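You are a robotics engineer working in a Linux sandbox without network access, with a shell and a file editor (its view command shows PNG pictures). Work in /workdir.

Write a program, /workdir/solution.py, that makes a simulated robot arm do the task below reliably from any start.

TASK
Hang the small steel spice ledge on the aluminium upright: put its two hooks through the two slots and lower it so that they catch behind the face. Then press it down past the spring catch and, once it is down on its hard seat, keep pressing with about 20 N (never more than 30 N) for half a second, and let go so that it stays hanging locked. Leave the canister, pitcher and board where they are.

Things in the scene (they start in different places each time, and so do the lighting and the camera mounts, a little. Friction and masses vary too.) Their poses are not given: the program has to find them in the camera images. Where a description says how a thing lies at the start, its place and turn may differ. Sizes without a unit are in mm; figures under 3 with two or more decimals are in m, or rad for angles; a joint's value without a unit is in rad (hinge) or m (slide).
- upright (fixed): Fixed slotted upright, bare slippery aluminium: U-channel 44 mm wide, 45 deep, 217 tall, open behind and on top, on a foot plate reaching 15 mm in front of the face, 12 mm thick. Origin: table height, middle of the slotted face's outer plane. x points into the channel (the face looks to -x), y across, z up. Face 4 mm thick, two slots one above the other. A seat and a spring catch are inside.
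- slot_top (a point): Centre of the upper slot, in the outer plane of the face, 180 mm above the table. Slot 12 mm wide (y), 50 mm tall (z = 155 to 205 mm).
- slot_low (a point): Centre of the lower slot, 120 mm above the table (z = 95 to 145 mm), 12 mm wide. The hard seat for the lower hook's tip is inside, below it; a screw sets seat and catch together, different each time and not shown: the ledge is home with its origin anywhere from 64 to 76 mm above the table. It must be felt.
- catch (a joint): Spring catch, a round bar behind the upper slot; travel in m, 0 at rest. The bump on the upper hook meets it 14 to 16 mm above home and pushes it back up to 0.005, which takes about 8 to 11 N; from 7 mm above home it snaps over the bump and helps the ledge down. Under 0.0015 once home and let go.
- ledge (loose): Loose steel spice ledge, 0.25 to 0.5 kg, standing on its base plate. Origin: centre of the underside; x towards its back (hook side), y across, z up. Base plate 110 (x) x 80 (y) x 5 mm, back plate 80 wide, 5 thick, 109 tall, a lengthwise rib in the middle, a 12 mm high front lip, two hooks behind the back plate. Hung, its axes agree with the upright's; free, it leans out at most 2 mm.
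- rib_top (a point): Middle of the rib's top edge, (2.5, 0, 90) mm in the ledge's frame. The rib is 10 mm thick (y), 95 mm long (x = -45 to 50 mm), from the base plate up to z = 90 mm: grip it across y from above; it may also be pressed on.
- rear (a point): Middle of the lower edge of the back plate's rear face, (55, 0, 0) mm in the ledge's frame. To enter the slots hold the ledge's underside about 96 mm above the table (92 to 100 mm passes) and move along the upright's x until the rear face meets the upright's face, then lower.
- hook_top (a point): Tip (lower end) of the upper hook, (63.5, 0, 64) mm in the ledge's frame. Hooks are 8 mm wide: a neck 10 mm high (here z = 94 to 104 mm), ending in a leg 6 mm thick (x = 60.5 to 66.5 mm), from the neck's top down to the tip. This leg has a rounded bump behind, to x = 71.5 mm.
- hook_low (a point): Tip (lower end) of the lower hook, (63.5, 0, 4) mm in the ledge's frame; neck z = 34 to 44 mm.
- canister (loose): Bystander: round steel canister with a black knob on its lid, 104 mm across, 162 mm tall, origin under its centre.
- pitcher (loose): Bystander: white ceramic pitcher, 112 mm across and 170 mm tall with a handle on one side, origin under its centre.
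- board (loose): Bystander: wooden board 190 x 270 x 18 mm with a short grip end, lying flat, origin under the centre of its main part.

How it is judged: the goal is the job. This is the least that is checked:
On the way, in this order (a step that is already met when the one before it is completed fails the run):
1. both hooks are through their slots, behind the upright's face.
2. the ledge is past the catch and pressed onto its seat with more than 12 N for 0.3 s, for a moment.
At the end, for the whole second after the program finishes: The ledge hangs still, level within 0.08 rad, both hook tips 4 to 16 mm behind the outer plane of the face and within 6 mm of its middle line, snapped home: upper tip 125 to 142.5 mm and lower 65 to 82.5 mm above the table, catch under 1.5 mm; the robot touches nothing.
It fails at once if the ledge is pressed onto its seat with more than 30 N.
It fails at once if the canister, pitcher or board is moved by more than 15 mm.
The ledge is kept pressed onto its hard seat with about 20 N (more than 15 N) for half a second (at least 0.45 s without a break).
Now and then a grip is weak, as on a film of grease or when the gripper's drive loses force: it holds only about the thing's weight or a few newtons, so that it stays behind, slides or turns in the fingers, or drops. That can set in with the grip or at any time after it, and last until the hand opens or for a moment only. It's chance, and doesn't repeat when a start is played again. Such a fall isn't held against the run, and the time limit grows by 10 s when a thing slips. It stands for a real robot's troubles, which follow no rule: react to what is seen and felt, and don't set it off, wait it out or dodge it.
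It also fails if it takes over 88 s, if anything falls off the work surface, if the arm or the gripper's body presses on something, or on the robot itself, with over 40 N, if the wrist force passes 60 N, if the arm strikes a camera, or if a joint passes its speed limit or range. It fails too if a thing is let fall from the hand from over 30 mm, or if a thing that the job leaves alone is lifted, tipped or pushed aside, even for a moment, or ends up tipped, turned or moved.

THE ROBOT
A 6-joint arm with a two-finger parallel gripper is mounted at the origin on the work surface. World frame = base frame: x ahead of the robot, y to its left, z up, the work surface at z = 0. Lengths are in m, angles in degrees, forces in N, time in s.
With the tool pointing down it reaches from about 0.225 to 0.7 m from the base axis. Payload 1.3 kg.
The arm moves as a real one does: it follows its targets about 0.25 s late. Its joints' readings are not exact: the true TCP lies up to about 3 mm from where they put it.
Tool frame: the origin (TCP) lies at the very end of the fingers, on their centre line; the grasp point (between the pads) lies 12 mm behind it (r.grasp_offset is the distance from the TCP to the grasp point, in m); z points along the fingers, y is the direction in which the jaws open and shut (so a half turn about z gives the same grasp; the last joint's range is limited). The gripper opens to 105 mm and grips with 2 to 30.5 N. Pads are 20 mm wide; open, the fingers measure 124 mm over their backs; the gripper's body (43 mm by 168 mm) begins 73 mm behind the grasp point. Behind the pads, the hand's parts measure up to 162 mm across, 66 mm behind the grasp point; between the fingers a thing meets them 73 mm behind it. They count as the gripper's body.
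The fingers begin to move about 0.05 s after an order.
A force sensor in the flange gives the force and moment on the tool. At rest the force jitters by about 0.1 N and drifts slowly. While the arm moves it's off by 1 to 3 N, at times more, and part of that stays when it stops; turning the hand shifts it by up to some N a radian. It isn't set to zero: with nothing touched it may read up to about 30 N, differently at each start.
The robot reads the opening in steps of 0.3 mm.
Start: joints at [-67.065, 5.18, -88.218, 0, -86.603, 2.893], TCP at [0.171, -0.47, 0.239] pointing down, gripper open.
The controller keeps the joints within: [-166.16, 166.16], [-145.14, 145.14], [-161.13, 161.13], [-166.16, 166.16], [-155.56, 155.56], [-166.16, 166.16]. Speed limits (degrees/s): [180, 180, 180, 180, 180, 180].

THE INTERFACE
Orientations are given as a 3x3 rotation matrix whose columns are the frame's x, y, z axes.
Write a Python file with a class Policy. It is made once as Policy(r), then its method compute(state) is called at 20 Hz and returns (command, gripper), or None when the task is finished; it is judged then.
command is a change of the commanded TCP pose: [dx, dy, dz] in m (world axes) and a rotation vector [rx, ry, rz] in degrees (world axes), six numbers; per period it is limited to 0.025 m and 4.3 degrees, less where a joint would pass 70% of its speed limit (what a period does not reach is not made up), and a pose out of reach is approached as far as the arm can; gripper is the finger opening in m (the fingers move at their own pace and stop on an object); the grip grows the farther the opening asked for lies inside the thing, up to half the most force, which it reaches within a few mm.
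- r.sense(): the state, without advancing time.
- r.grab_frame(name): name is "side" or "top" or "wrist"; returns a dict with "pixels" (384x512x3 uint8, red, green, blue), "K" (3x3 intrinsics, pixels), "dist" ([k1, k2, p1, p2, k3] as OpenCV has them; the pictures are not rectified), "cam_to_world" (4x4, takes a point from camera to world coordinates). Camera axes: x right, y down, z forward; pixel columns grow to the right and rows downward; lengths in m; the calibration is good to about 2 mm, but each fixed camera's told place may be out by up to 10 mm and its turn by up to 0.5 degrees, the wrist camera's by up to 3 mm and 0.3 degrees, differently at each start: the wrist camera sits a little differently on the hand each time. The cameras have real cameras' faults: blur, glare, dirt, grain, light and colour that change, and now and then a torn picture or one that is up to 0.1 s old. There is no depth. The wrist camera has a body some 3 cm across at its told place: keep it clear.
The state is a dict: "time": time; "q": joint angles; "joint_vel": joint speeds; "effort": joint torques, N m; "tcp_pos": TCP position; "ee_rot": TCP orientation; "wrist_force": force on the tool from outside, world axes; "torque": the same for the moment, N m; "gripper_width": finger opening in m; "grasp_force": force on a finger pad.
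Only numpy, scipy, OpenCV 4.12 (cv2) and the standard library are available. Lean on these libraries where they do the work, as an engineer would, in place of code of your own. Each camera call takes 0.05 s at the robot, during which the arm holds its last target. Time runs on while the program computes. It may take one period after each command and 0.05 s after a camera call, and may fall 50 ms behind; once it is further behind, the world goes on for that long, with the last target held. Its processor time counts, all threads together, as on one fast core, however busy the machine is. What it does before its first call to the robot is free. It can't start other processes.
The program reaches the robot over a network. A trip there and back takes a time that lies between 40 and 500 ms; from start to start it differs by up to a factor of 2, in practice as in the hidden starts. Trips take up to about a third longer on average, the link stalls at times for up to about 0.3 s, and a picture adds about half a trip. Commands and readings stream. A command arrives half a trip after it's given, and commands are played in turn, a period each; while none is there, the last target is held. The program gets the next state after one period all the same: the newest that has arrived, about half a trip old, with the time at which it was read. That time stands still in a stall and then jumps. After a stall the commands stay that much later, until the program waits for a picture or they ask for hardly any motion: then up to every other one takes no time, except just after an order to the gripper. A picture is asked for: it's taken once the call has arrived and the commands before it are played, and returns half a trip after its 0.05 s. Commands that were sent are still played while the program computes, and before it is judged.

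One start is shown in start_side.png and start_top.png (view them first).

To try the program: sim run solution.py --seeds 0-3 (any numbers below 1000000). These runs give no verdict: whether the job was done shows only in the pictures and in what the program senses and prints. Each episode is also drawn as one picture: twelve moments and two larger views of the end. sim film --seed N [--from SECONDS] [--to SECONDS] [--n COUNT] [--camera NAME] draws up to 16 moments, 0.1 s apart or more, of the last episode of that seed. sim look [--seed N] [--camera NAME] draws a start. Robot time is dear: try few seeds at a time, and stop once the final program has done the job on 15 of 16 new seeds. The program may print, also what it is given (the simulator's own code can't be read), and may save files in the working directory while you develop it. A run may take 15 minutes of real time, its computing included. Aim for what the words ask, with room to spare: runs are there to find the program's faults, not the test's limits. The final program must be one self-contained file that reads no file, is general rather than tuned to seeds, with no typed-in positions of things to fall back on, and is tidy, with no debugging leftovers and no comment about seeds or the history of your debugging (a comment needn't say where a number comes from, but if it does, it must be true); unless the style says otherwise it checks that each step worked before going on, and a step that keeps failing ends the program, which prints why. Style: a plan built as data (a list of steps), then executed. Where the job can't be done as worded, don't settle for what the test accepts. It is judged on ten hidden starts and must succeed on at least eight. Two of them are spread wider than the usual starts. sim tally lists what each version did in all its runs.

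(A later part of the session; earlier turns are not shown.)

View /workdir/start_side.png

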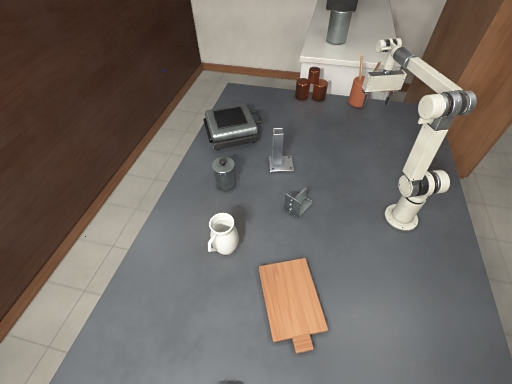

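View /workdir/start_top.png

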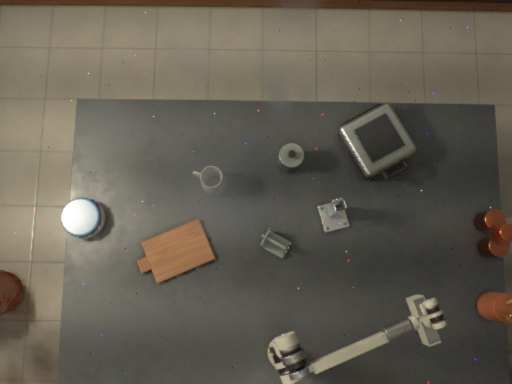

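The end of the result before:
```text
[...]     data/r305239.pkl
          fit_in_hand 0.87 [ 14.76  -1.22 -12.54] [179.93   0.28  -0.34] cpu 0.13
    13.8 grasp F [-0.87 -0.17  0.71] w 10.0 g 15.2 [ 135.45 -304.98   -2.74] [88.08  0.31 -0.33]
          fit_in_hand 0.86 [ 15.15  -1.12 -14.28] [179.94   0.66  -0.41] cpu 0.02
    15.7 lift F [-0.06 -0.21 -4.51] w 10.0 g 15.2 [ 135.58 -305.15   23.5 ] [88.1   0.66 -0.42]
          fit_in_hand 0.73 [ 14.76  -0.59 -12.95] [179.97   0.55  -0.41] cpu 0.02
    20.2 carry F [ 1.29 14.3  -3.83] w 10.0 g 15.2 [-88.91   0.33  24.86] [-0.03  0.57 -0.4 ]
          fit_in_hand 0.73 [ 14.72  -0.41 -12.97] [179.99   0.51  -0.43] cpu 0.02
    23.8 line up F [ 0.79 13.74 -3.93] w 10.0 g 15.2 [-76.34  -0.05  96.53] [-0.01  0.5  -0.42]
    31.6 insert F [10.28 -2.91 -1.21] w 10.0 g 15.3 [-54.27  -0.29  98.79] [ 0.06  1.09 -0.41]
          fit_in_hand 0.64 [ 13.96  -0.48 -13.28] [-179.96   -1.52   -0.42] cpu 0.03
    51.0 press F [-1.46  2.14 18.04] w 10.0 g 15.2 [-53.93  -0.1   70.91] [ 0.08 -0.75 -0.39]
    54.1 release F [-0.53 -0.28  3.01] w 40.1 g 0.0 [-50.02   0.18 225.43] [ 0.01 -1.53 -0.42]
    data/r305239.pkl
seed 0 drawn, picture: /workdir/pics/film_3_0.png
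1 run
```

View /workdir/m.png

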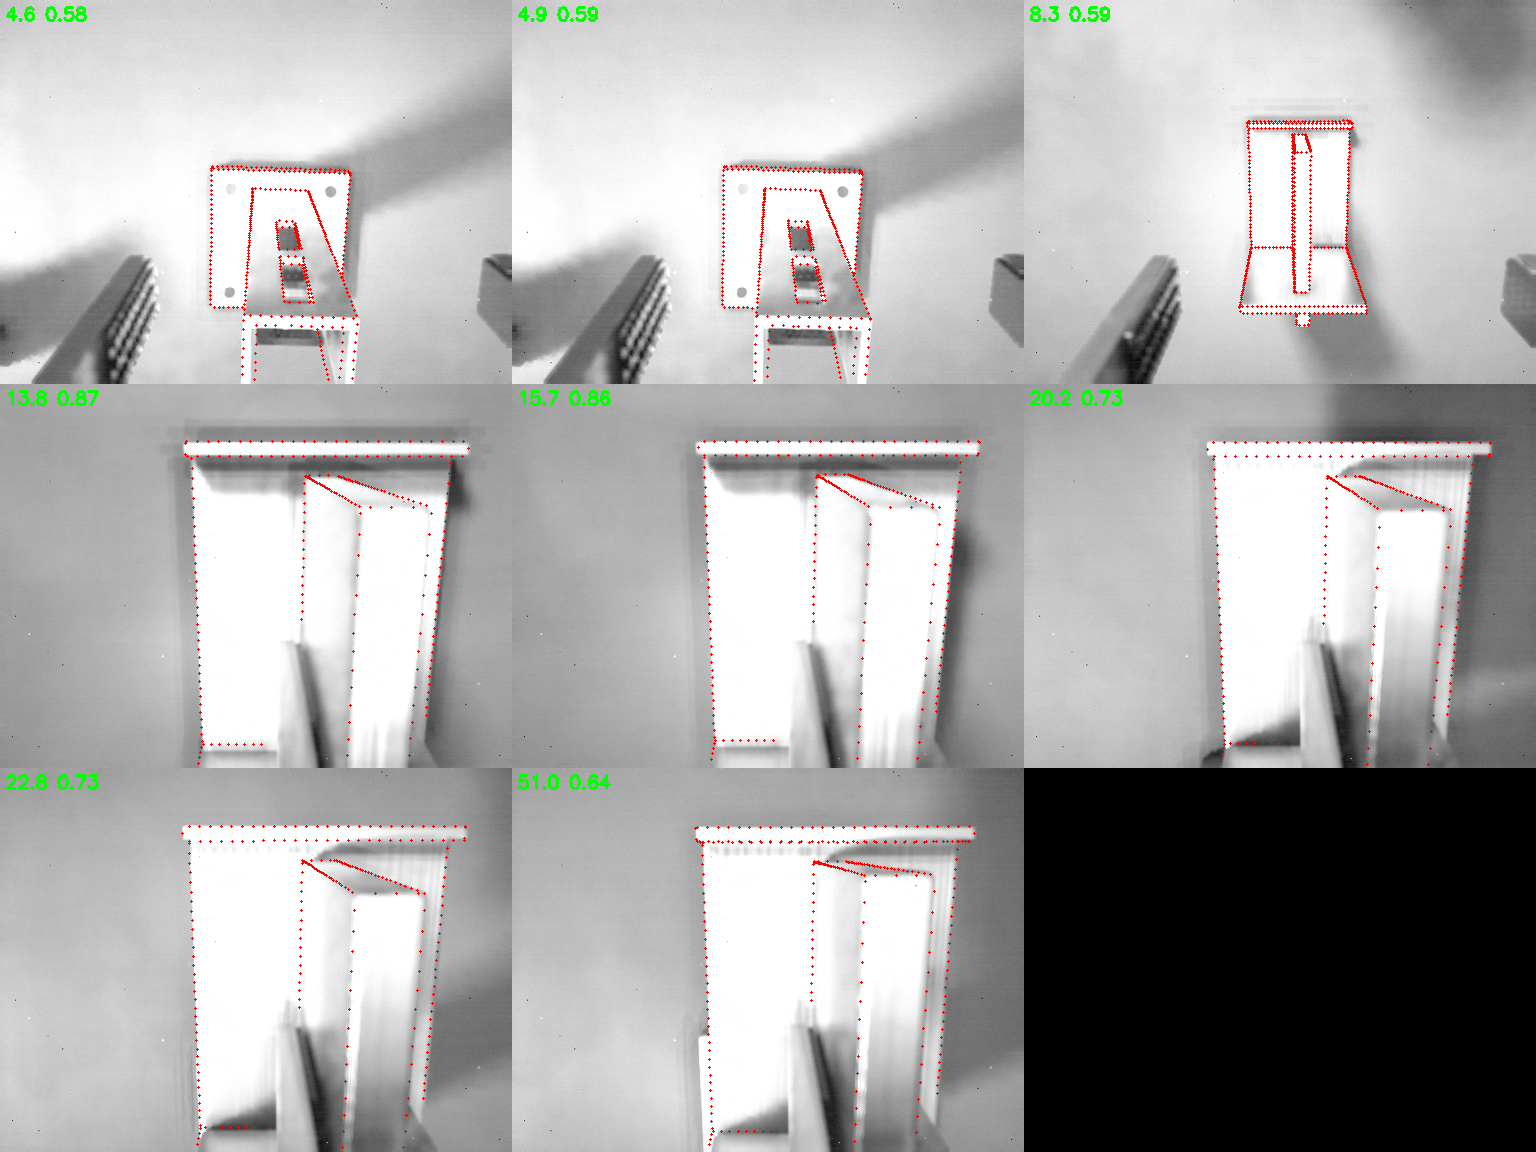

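```bash
cd /workdir; cat > dev/tr.py <<'E'
import sys;sys.path.insert(0,'.')
from solution import *
import pickle
np.set_printoptions(precision=2,suppress=True,linewidth=170,floatmode='fixed')
L=pickle.load(open(sys.argv[1],'rb'));Ui=np.linalg.inv(L['upright'])
i0=[k for n,k in L['marks'] if n==sys.argv[2]][int(sys.argv[4]) if len(sys.argv)>4 else 0];z=L['ticks'][i0][0];mk={k:n for n,k in L['marks']}
for k in range(i0,min(len(L['ticks']),i0+(int(sys.argv[5]) if len(sys.argv)>5 else 9999))):
    s,t=L['ticks'][k]
    if k in mk: print(mk[k])
    if (k-i0)%int(sys.argv[3])==0: print('%.2f'%s['time'],apply(Ui,t[:3])*1e3,apply(Ui,s['tcp_pos'])*1e3,Ui[:3,:3]@(s['wrist_force']-z['wrist_force']),'My %.2f'%(Ui[:3,:3]@(s['torque']-z['torque']))[1],'tilt %.2f'%np.degrees((Ui[:3,:3]@s['ee_rot'])[0,2]),'%.1f'%s['grasp_force'])
E
python3 dev/tr.py data/r305239.pkl insert 6
```

View /workdir/pics/film_3_0.png

```text
insert
23.75 [-61.51  -0.79 109.54] [-61.62  -0.47 109.50] [0.00 0.00 0.00] My 0.00 tilt 0.01 15.2
24.04 [-60.31  -0.79 109.54] [-61.46  -0.44 109.45] [-0.32 -0.05 -0.26] My 0.04 tilt 0.01 15.2
24.35 [-59.11  -0.79 109.54] [-60.58  -0.44 109.47] [-0.97  0.11  0.05] My 0.04 tilt 0.01 15.2
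24.64 [-57.91  -0.79 109.54] [-60.03  -0.48 109.47] [-0.44 -0.20  0.18] My 0.02 tilt 0.01 15.2
24.94 [-56.71  -0.79 109.54] [-58.93  -0.46 109.48] [-0.14 -0.20 -0.17] My 0.01 tilt 0.00 15.2
25.24 [-55.51  -0.79 109.54] [-57.74  -0.55 109.48] [-0.46  0.28 -0.00] My 0.01 tilt 0.00 15.2
25.53 [-54.31  -0.79 109.54] [-56.56  -0.54 109.47] [-0.23 -0.03  0.31] My -0.01 tilt 0.00 15.2
25.78 [-53.11  -0.79 109.54] [-55.56  -0.54 109.47] [-0.38 -0.43  0.70] My 0.02 tilt 0.01 15.2
26.13 [-51.91  -0.79 109.54] [-54.18  -0.55 109.50] [-0.52  0.02  0.38] My 0.03 tilt 0.00 15.2
26.44 [-50.71  -0.79 109.54] [-52.91  -0.53 109.46] [-0.36  0.45  0.17] My 0.00 tilt 0.01 15.2
26.75 [-49.51  -0.79 109.54] [-51.71  -0.56 109.48] [-0.37  0.58 -0.25] My 0.02 tilt 0.00 15.2
26.92 [-48.31  -0.79 109.54] [-51.04  -0.55 109.49] [-0.30  0.40 -0.26] My 0.01 tilt 0.00 15.2
27.34 [-47.11  -0.79 109.54] [-49.33  -0.54 109.44] [-0.72 -0.46 -0.34] My 0.02 tilt 0.01 15.2
27.64 [-45.91  -0.79 109.54] [-48.12  -0.52 109.47] [-0.17 -0.36 -0.08] My 0.02 tilt 0.00 15.2
27.94 [-44.71  -0.79 109.54] [-46.92  -0.54 109.45] [ 0.03  0.15 -0.04] My -0.01 tilt 0.01 15.2
28.24 [-43.51  -0.79 109.54] [-45.74  -0.54 109.49] [ 0.07 -0.01 -0.36] My -0.00 tilt 0.00 15.2
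28.42 [-42.31  -0.79 109.54] [-45.04  -0.54 109.46] [ 0.06 -0.25  0.43] My 0.03 tilt 0.00 15.2
28.82 [-41.11  -0.79 109.54] [-43.42  -0.54 109.50] [-0.10 -0.46 -0.24] My 0.01 tilt 0.00 15.2
29.15 [-39.91  -0.79 109.54] [-42.20  -0.56 109.48] [-0.74  0.06  0.03] My 0.02 tilt 0.00 15.2
29.45 [-38.71  -0.79 109.54] [-40.99  -0.53 109.45] [-0.32 -0.18 -0.13] My 0.02 tilt 0.01 15.2
29.75 [-37.51  -0.79 109.54] [-39.80  -0.53 109.46] [-0.50 -0.72 -0.27] My 0.03 tilt 0.00 15.2
30.05 [-36.31  -0.79 109.54] [-39.42  -0.61 109.91] [-4.57 -0.66 -0.77] My 0.49 tilt -0.14 15.3
30.35 [-36.31  -0.79 109.54] [-39.40  -0.67 110.71] [-8.36 -0.67 -1.44] My 1.13 tilt -0.35 15.3
30.65 [-36.31  -0.79 109.54] [-39.41  -0.71 111.46] [-10.53  -0.45  -1.30] My 1.50 tilt -0.54 15.3
30.94 [-36.31  -0.79 109.54] [-39.41  -0.71 111.59] [-10.75  -0.07  -0.97] My 1.56 tilt -0.58 15.3
31.24 [-36.31  -0.79 109.54] [-39.40  -0.71 111.61] [-10.92  -0.49  -1.17] My 1.60 tilt -0.58 15.3
31.55 [-36.31  -0.79 109.54] [-39.38  -0.72 111.60] [-11.03  -0.29  -0.93] My 1.59 tilt -0.58 15.3
press
31.82 [-36.31  -0.79 108.94] [-39.41  -0.70 111.61] [-11.08  -0.41  -0.90] My 1.60 tilt -0.58 15.3
32.15 [-36.31  -0.79 108.34] [-39.41  -0.69 111.58] [-10.30  -0.44   0.14] My 1.45 tilt -0.58 15.3
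32.45 [-36.31  -0.79 107.74] [-39.42  -0.71 111.46] [-9.18 -0.37  0.88] My 1.26 tilt -0.59 15.3
32.75 [-36.31  -0.79 107.14] [-39.41  -0.70 111.04] [-9.17 -0.11  1.53] My 1.24 tilt -0.60 15.3
33.04 [-36.31  -0.79 106.54] [-39.41  -0.68 110.71] [-8.55  0.00  1.38] My 1.23 tilt -0.62 15.3
33.35 [-36.31  -0.79 105.94] [-39.41  -0.69 110.29] [-8.94 -0.20  1.52] My 1.21 tilt -0.63 15.3
33.64 [-36.31  -0.79 105.34] [-39.42  -0.70 109.94] [-8.52 -0.38  1.19] My 1.19 tilt -0.65 15.3
33.94 [-36.31  -0.79 104.74] [-39.43  -0.69 109.59] [-8.20 -0.15  1.33] My 1.17 tilt -0.66 15.3
34.24 [-36.31  -0.79 104.14] [-39.43  -0.69 109.21] [-8.30 -0.13  1.38] My 1.16 tilt -0.67 15.3
34.39 [-36.31  -0.79 103.54] [-39.43  -0.68 109.02] [-8.25  0.01  1.26] My 1.16 tilt -0.68 15.3
34.84 [-36.31  -0.79 102.94] [-39.43  -0.69 108.49] [-8.04 -0.19  1.51] My 1.12 tilt -0.70 15.2
35.15 [-36.31  -0.79 102.34] [-39.42  -0.66 108.08] [-8.30 -0.13  1.06] My 1.11 tilt -0.71 15.2
35.45 [-36.31  -0.79 101.74] [-39.43  -0.65 107.70] [-7.83  0.00  1.16] My 1.08 tilt -0.73 15.2
35.75 [-36.31  -0.79 101.14] [-39.43  -0.66 107.32] [-7.71  0.15  0.91] My 1.07 tilt -0.74 15.2
36.05 [-36.31  -0.79 100.54] [-39.44  -0.68 106.96] [-7.67  0.33  1.51] My 1.07 tilt -0.76 15.2
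36.34 [-36.31  -0.79  99.94] [-39.43  -0.68 106.59] [-7.63  0.01  1.30] My 1.02 tilt -0.77 15.2
36.65 [-36.31  -0.79  99.34] [-39.45  -0.66 106.21] [-7.09 -0.01  1.09] My 1.00 tilt -0.79 15.2
36.94 [-36.31  -0.79  98.74] [-39.46  -0.68 105.88] [-7.44 -0.35  1.38] My 0.99 tilt -0.80 15.2
37.25 [-36.31  -0.79  98.14] [-39.45  -0.68 105.48] [-7.34  0.12  1.32] My 0.97 tilt -0.81 15.2
37.54 [-36.31  -0.79  97.54] [-39.44  -0.68 105.11] [-7.47  0.37  1.25] My 0.97 tilt -0.83 15.2
37.84 [-36.31  -0.79  96.94] [-39.46  -0.65 104.78] [-7.20  0.25  1.61] My 0.95 tilt -0.84 15.2
38.14 [-36.31  -0.79  96.34] [-39.46  -0.68 104.42] [-6.80  0.34  1.20] My 0.92 tilt -0.86 15.2
38.44 [-36.31  -0.79  95.74] [-39.44  -0.68 104.01] [-7.43  0.27  1.35] My 0.92 tilt -0.87 15.2
38.75 [-36.31  -0.79  95.14] [-39.47  -0.69 103.66] [-7.16 -0.19  0.84] My 0.90 tilt -0.88 15.2
39.05 [-36.31  -0.79  94.54] [-39.46  -0.67 103.31] [-7.01 -0.23  1.26] My 0.88 tilt -0.90 15.2
39.35 [-36.31  -0.79  93.94] [-39.45  -0.67 102.93] [-6.35 -0.39  0.94] My 0.85 tilt -0.91 15.2
39.64 [-36.31  -0.79  93.34] [-39.46  -0.66 102.28] [-6.63 -1.03  1.12] My 0.87 tilt -0.91 15.2
39.95 [-36.31  -0.79  92.74] [-39.45  -0.66 101.57] [-6.37 -0.73  1.27] My 0.86 tilt -0.90 15.2
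40.24 [-36.31  -0.79  92.14] [-39.46  -0.65 101.02] [-6.32 -0.44  1.06] My 0.86 tilt -0.90 15.2
40.55 [-36.31  -0.79  91.54] [-39.47  -0.65 100.76] [-5.64 -0.42  2.12] My 0.70 tilt -0.90 15.2
40.83 [-36.31  -0.79  90.94] [-39.53  -0.63 100.37] [-5.01 -0.58  4.64] My 0.70 tilt -0.90 15.2
41.12 [-36.31  -0.79  90.34] [-39.73  -0.62  99.22] [-5.14 -0.58  4.66] My 0.75 tilt -0.88 15.2
41.45 [-36.31  -0.79  89.74] [-39.85  -0.63  98.55] [-6.60 -0.46  4.26] My 0.86 tilt -0.90 15.3
41.75 [-36.31  -0.79  89.14] [-39.92  -0.62  98.04] [-5.99 -0.97  4.19] My 0.84 tilt -0.91 15.3
42.04 [-36.31  -0.79  88.54] [-39.94  -0.62  97.91] [-5.53 -0.76  5.08] My 0.71 tilt -0.93 15.3
42.33 [-36.31  -0.79  87.94] [-39.94  -0.62  97.76] [-4.99 -0.55  6.62] My 0.60 tilt -0.93 15.3
42.64 [-36.31  -0.79  87.34] [-39.95  -0.59  97.23] [-3.68 -0.67 11.66] My 0.41 tilt -0.89 15.3
42.93 [-36.31  -0.79  86.74] [-39.95  -0.59  97.13] [-2.68 -0.94 12.40] My 0.25 tilt -0.90 15.3
43.24 [-36.31  -0.79  86.14] [-39.93  -0.52  96.24] [-3.02 -0.87 11.62] My 0.38 tilt -0.89 15.3
43.55 [-36.31  -0.79  85.54] [-39.90  -0.49  94.33] [-4.58 -0.55  8.63] My 0.75 tilt -0.86 15.3
43.85 [-36.31  -0.79  84.94] [-39.86  -0.49  92.62] [-6.31 -0.27  6.61] My 1.08 tilt -0.83 15.3
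44.13 [-36.31  -0.79  84.34] [-39.84  -0.51  91.04] [-8.37  0.16  4.32] My 1.45 tilt -0.80 15.3
44.44 [-36.31  -0.79  83.74] [-39.81  -0.52  89.31] [-9.34 -0.59  1.69] My 1.77 tilt -0.78 15.3
44.73 [-36.31  -0.79  83.14] [-39.78  -0.55  87.61] [-11.40   0.01  -0.45] My 2.11 tilt -0.75 15.3
45.04 [-36.31  -0.79  82.54] [-39.74  -0.57  85.80] [-13.80   0.02  -2.81] My 2.51 tilt -0.72 15.3
45.34 [-36.31  -0.79  81.94] [-39.70  -0.66  84.31] [-14.33   0.12  -4.05] My 2.66 tilt -0.69 15.3
45.56 [-36.31  -0.79  81.34] [-39.69  -0.64  84.24] [-13.71   0.24  -3.33] My 2.53 tilt -0.69 15.3
45.94 [-36.31  -0.79  80.74] [-39.71  -0.63  84.23] [-12.33  -0.16  -1.48] My 2.29 tilt -0.70 15.3
46.25 [-36.31  -0.79  80.14] [-39.72  -0.65  84.24] [-11.04  -0.46   0.32] My 2.06 tilt -0.71 15.3
46.54 [-36.31  -0.79  79.54] [-39.71  -0.63  84.17] [-9.54 -0.56  1.79] My 1.83 tilt -0.71 15.3
46.83 [-36.31  -0.79  78.94] [-39.73  -0.65  84.19] [-8.55 -0.50  3.51] My 1.66 tilt -0.72 15.3
47.15 [-36.31  -0.79  78.34] [-39.73  -0.63  84.13] [-7.46 -0.65  5.09] My 1.41 tilt -0.72 15.3
47.45 [-36.31  -0.79  77.74] [-39.73  -0.64  84.12] [-6.33 -0.80  6.65] My 1.19 tilt -0.73 15.3
47.74 [-36.31  -0.79  77.14] [-39.75  -0.59  84.11] [-4.92 -0.82  8.31] My 0.99 tilt -0.74 15.3
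48.04 [-36.31  -0.79  76.54] [-39.76  -0.61  84.10] [-4.20 -0.87 10.47] My 0.81 tilt -0.74 15.3
48.35 [-36.31  -0.79  75.94] [-39.75  -0.60  84.07] [-2.78 -0.99 11.94] My 0.60 tilt -0.75 15.3
48.65 [-36.31  -0.79  75.34] [-39.75  -0.60  84.04] [-1.79 -1.32 13.58] My 0.39 tilt -0.75 15.2
48.95 [-36.31  -0.79  74.74] [-39.76  -0.57  84.01] [-0.80 -1.57 15.11] My 0.18 tilt -0.76 15.2
49.25 [-36.31  -0.79  74.34] [-39.77  -0.61  84.00] [ 0.77 -1.51 16.73] My -0.05 tilt -0.76 15.2
49.55 [-36.31  -0.79  74.34] [-39.78  -0.61  84.01] [ 1.57 -1.71 17.71] My -0.21 tilt -0.77 15.2
49.84 [-36.31  -0.79  74.34] [-39.79  -0.59  84.01] [ 1.78 -1.70 17.99] My -0.24 tilt -0.77 15.2
50.14 [-36.31  -0.79  74.34] [-39.76  -0.59  83.96] [ 1.78 -1.62 18.13] My -0.22 tilt -0.77 15.2
50.45 [-36.31  -0.79  74.34] [-39.77  -0.58  83.97] [ 1.55 -1.72 18.01] My -0.24 tilt -0.77 15.2
release
51.05 [-36.31  -0.79  74.34] [-39.77  -0.58  83.98] [ 1.74 -1.78 18.29] My -0.24 tilt -0.77 15.2
51.36 [-36.31  -0.79  74.75] [-35.40  -0.51  75.69] [ 1.18 -1.04  8.65] My -0.17 tilt 0.02 0.0
51.66 [-36.31  -0.79  91.91] [-35.39  -0.50  75.66] [ 1.28 -1.14  8.60] My -0.18 tilt 0.02 0.0
51.96 [-36.31  -0.79 121.84] [-32.59  -0.71  78.88] [0.91 0.41 1.52] My 0.00 tilt 0.74 0.0
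52.26 [-36.31  -0.79 151.84] [-35.80  -0.39 111.48] [ 0.02 -0.39  2.94] My 0.03 tilt 0.15 0.0
52.56 [-36.31  -0.79 181.84] [-36.21  -0.30 142.71] [-1.02  0.63  3.47] My 0.02 tilt 0.02 0.0
52.86 [-36.31  -0.79 211.84] [-36.26  -0.30 172.86] [-0.89 -0.75  3.39] My 0.00 tilt 0.01 0.0
53.15 [-36.31  -0.79 236.12] [-36.28  -0.30 202.11] [ 0.14 -0.65  3.77] My 0.02 tilt 0.00 0.0
53.43 [-36.31  -0.79 238.84] [-36.43  -0.26 230.40] [ 0.21 -0.57  4.51] My -0.00 tilt -0.26 0.0
53.75 [-36.31  -0.79 238.84] [-36.03  -0.32 239.09] [0.26 0.34 2.78] My -0.01 tilt -0.11 0.0
```

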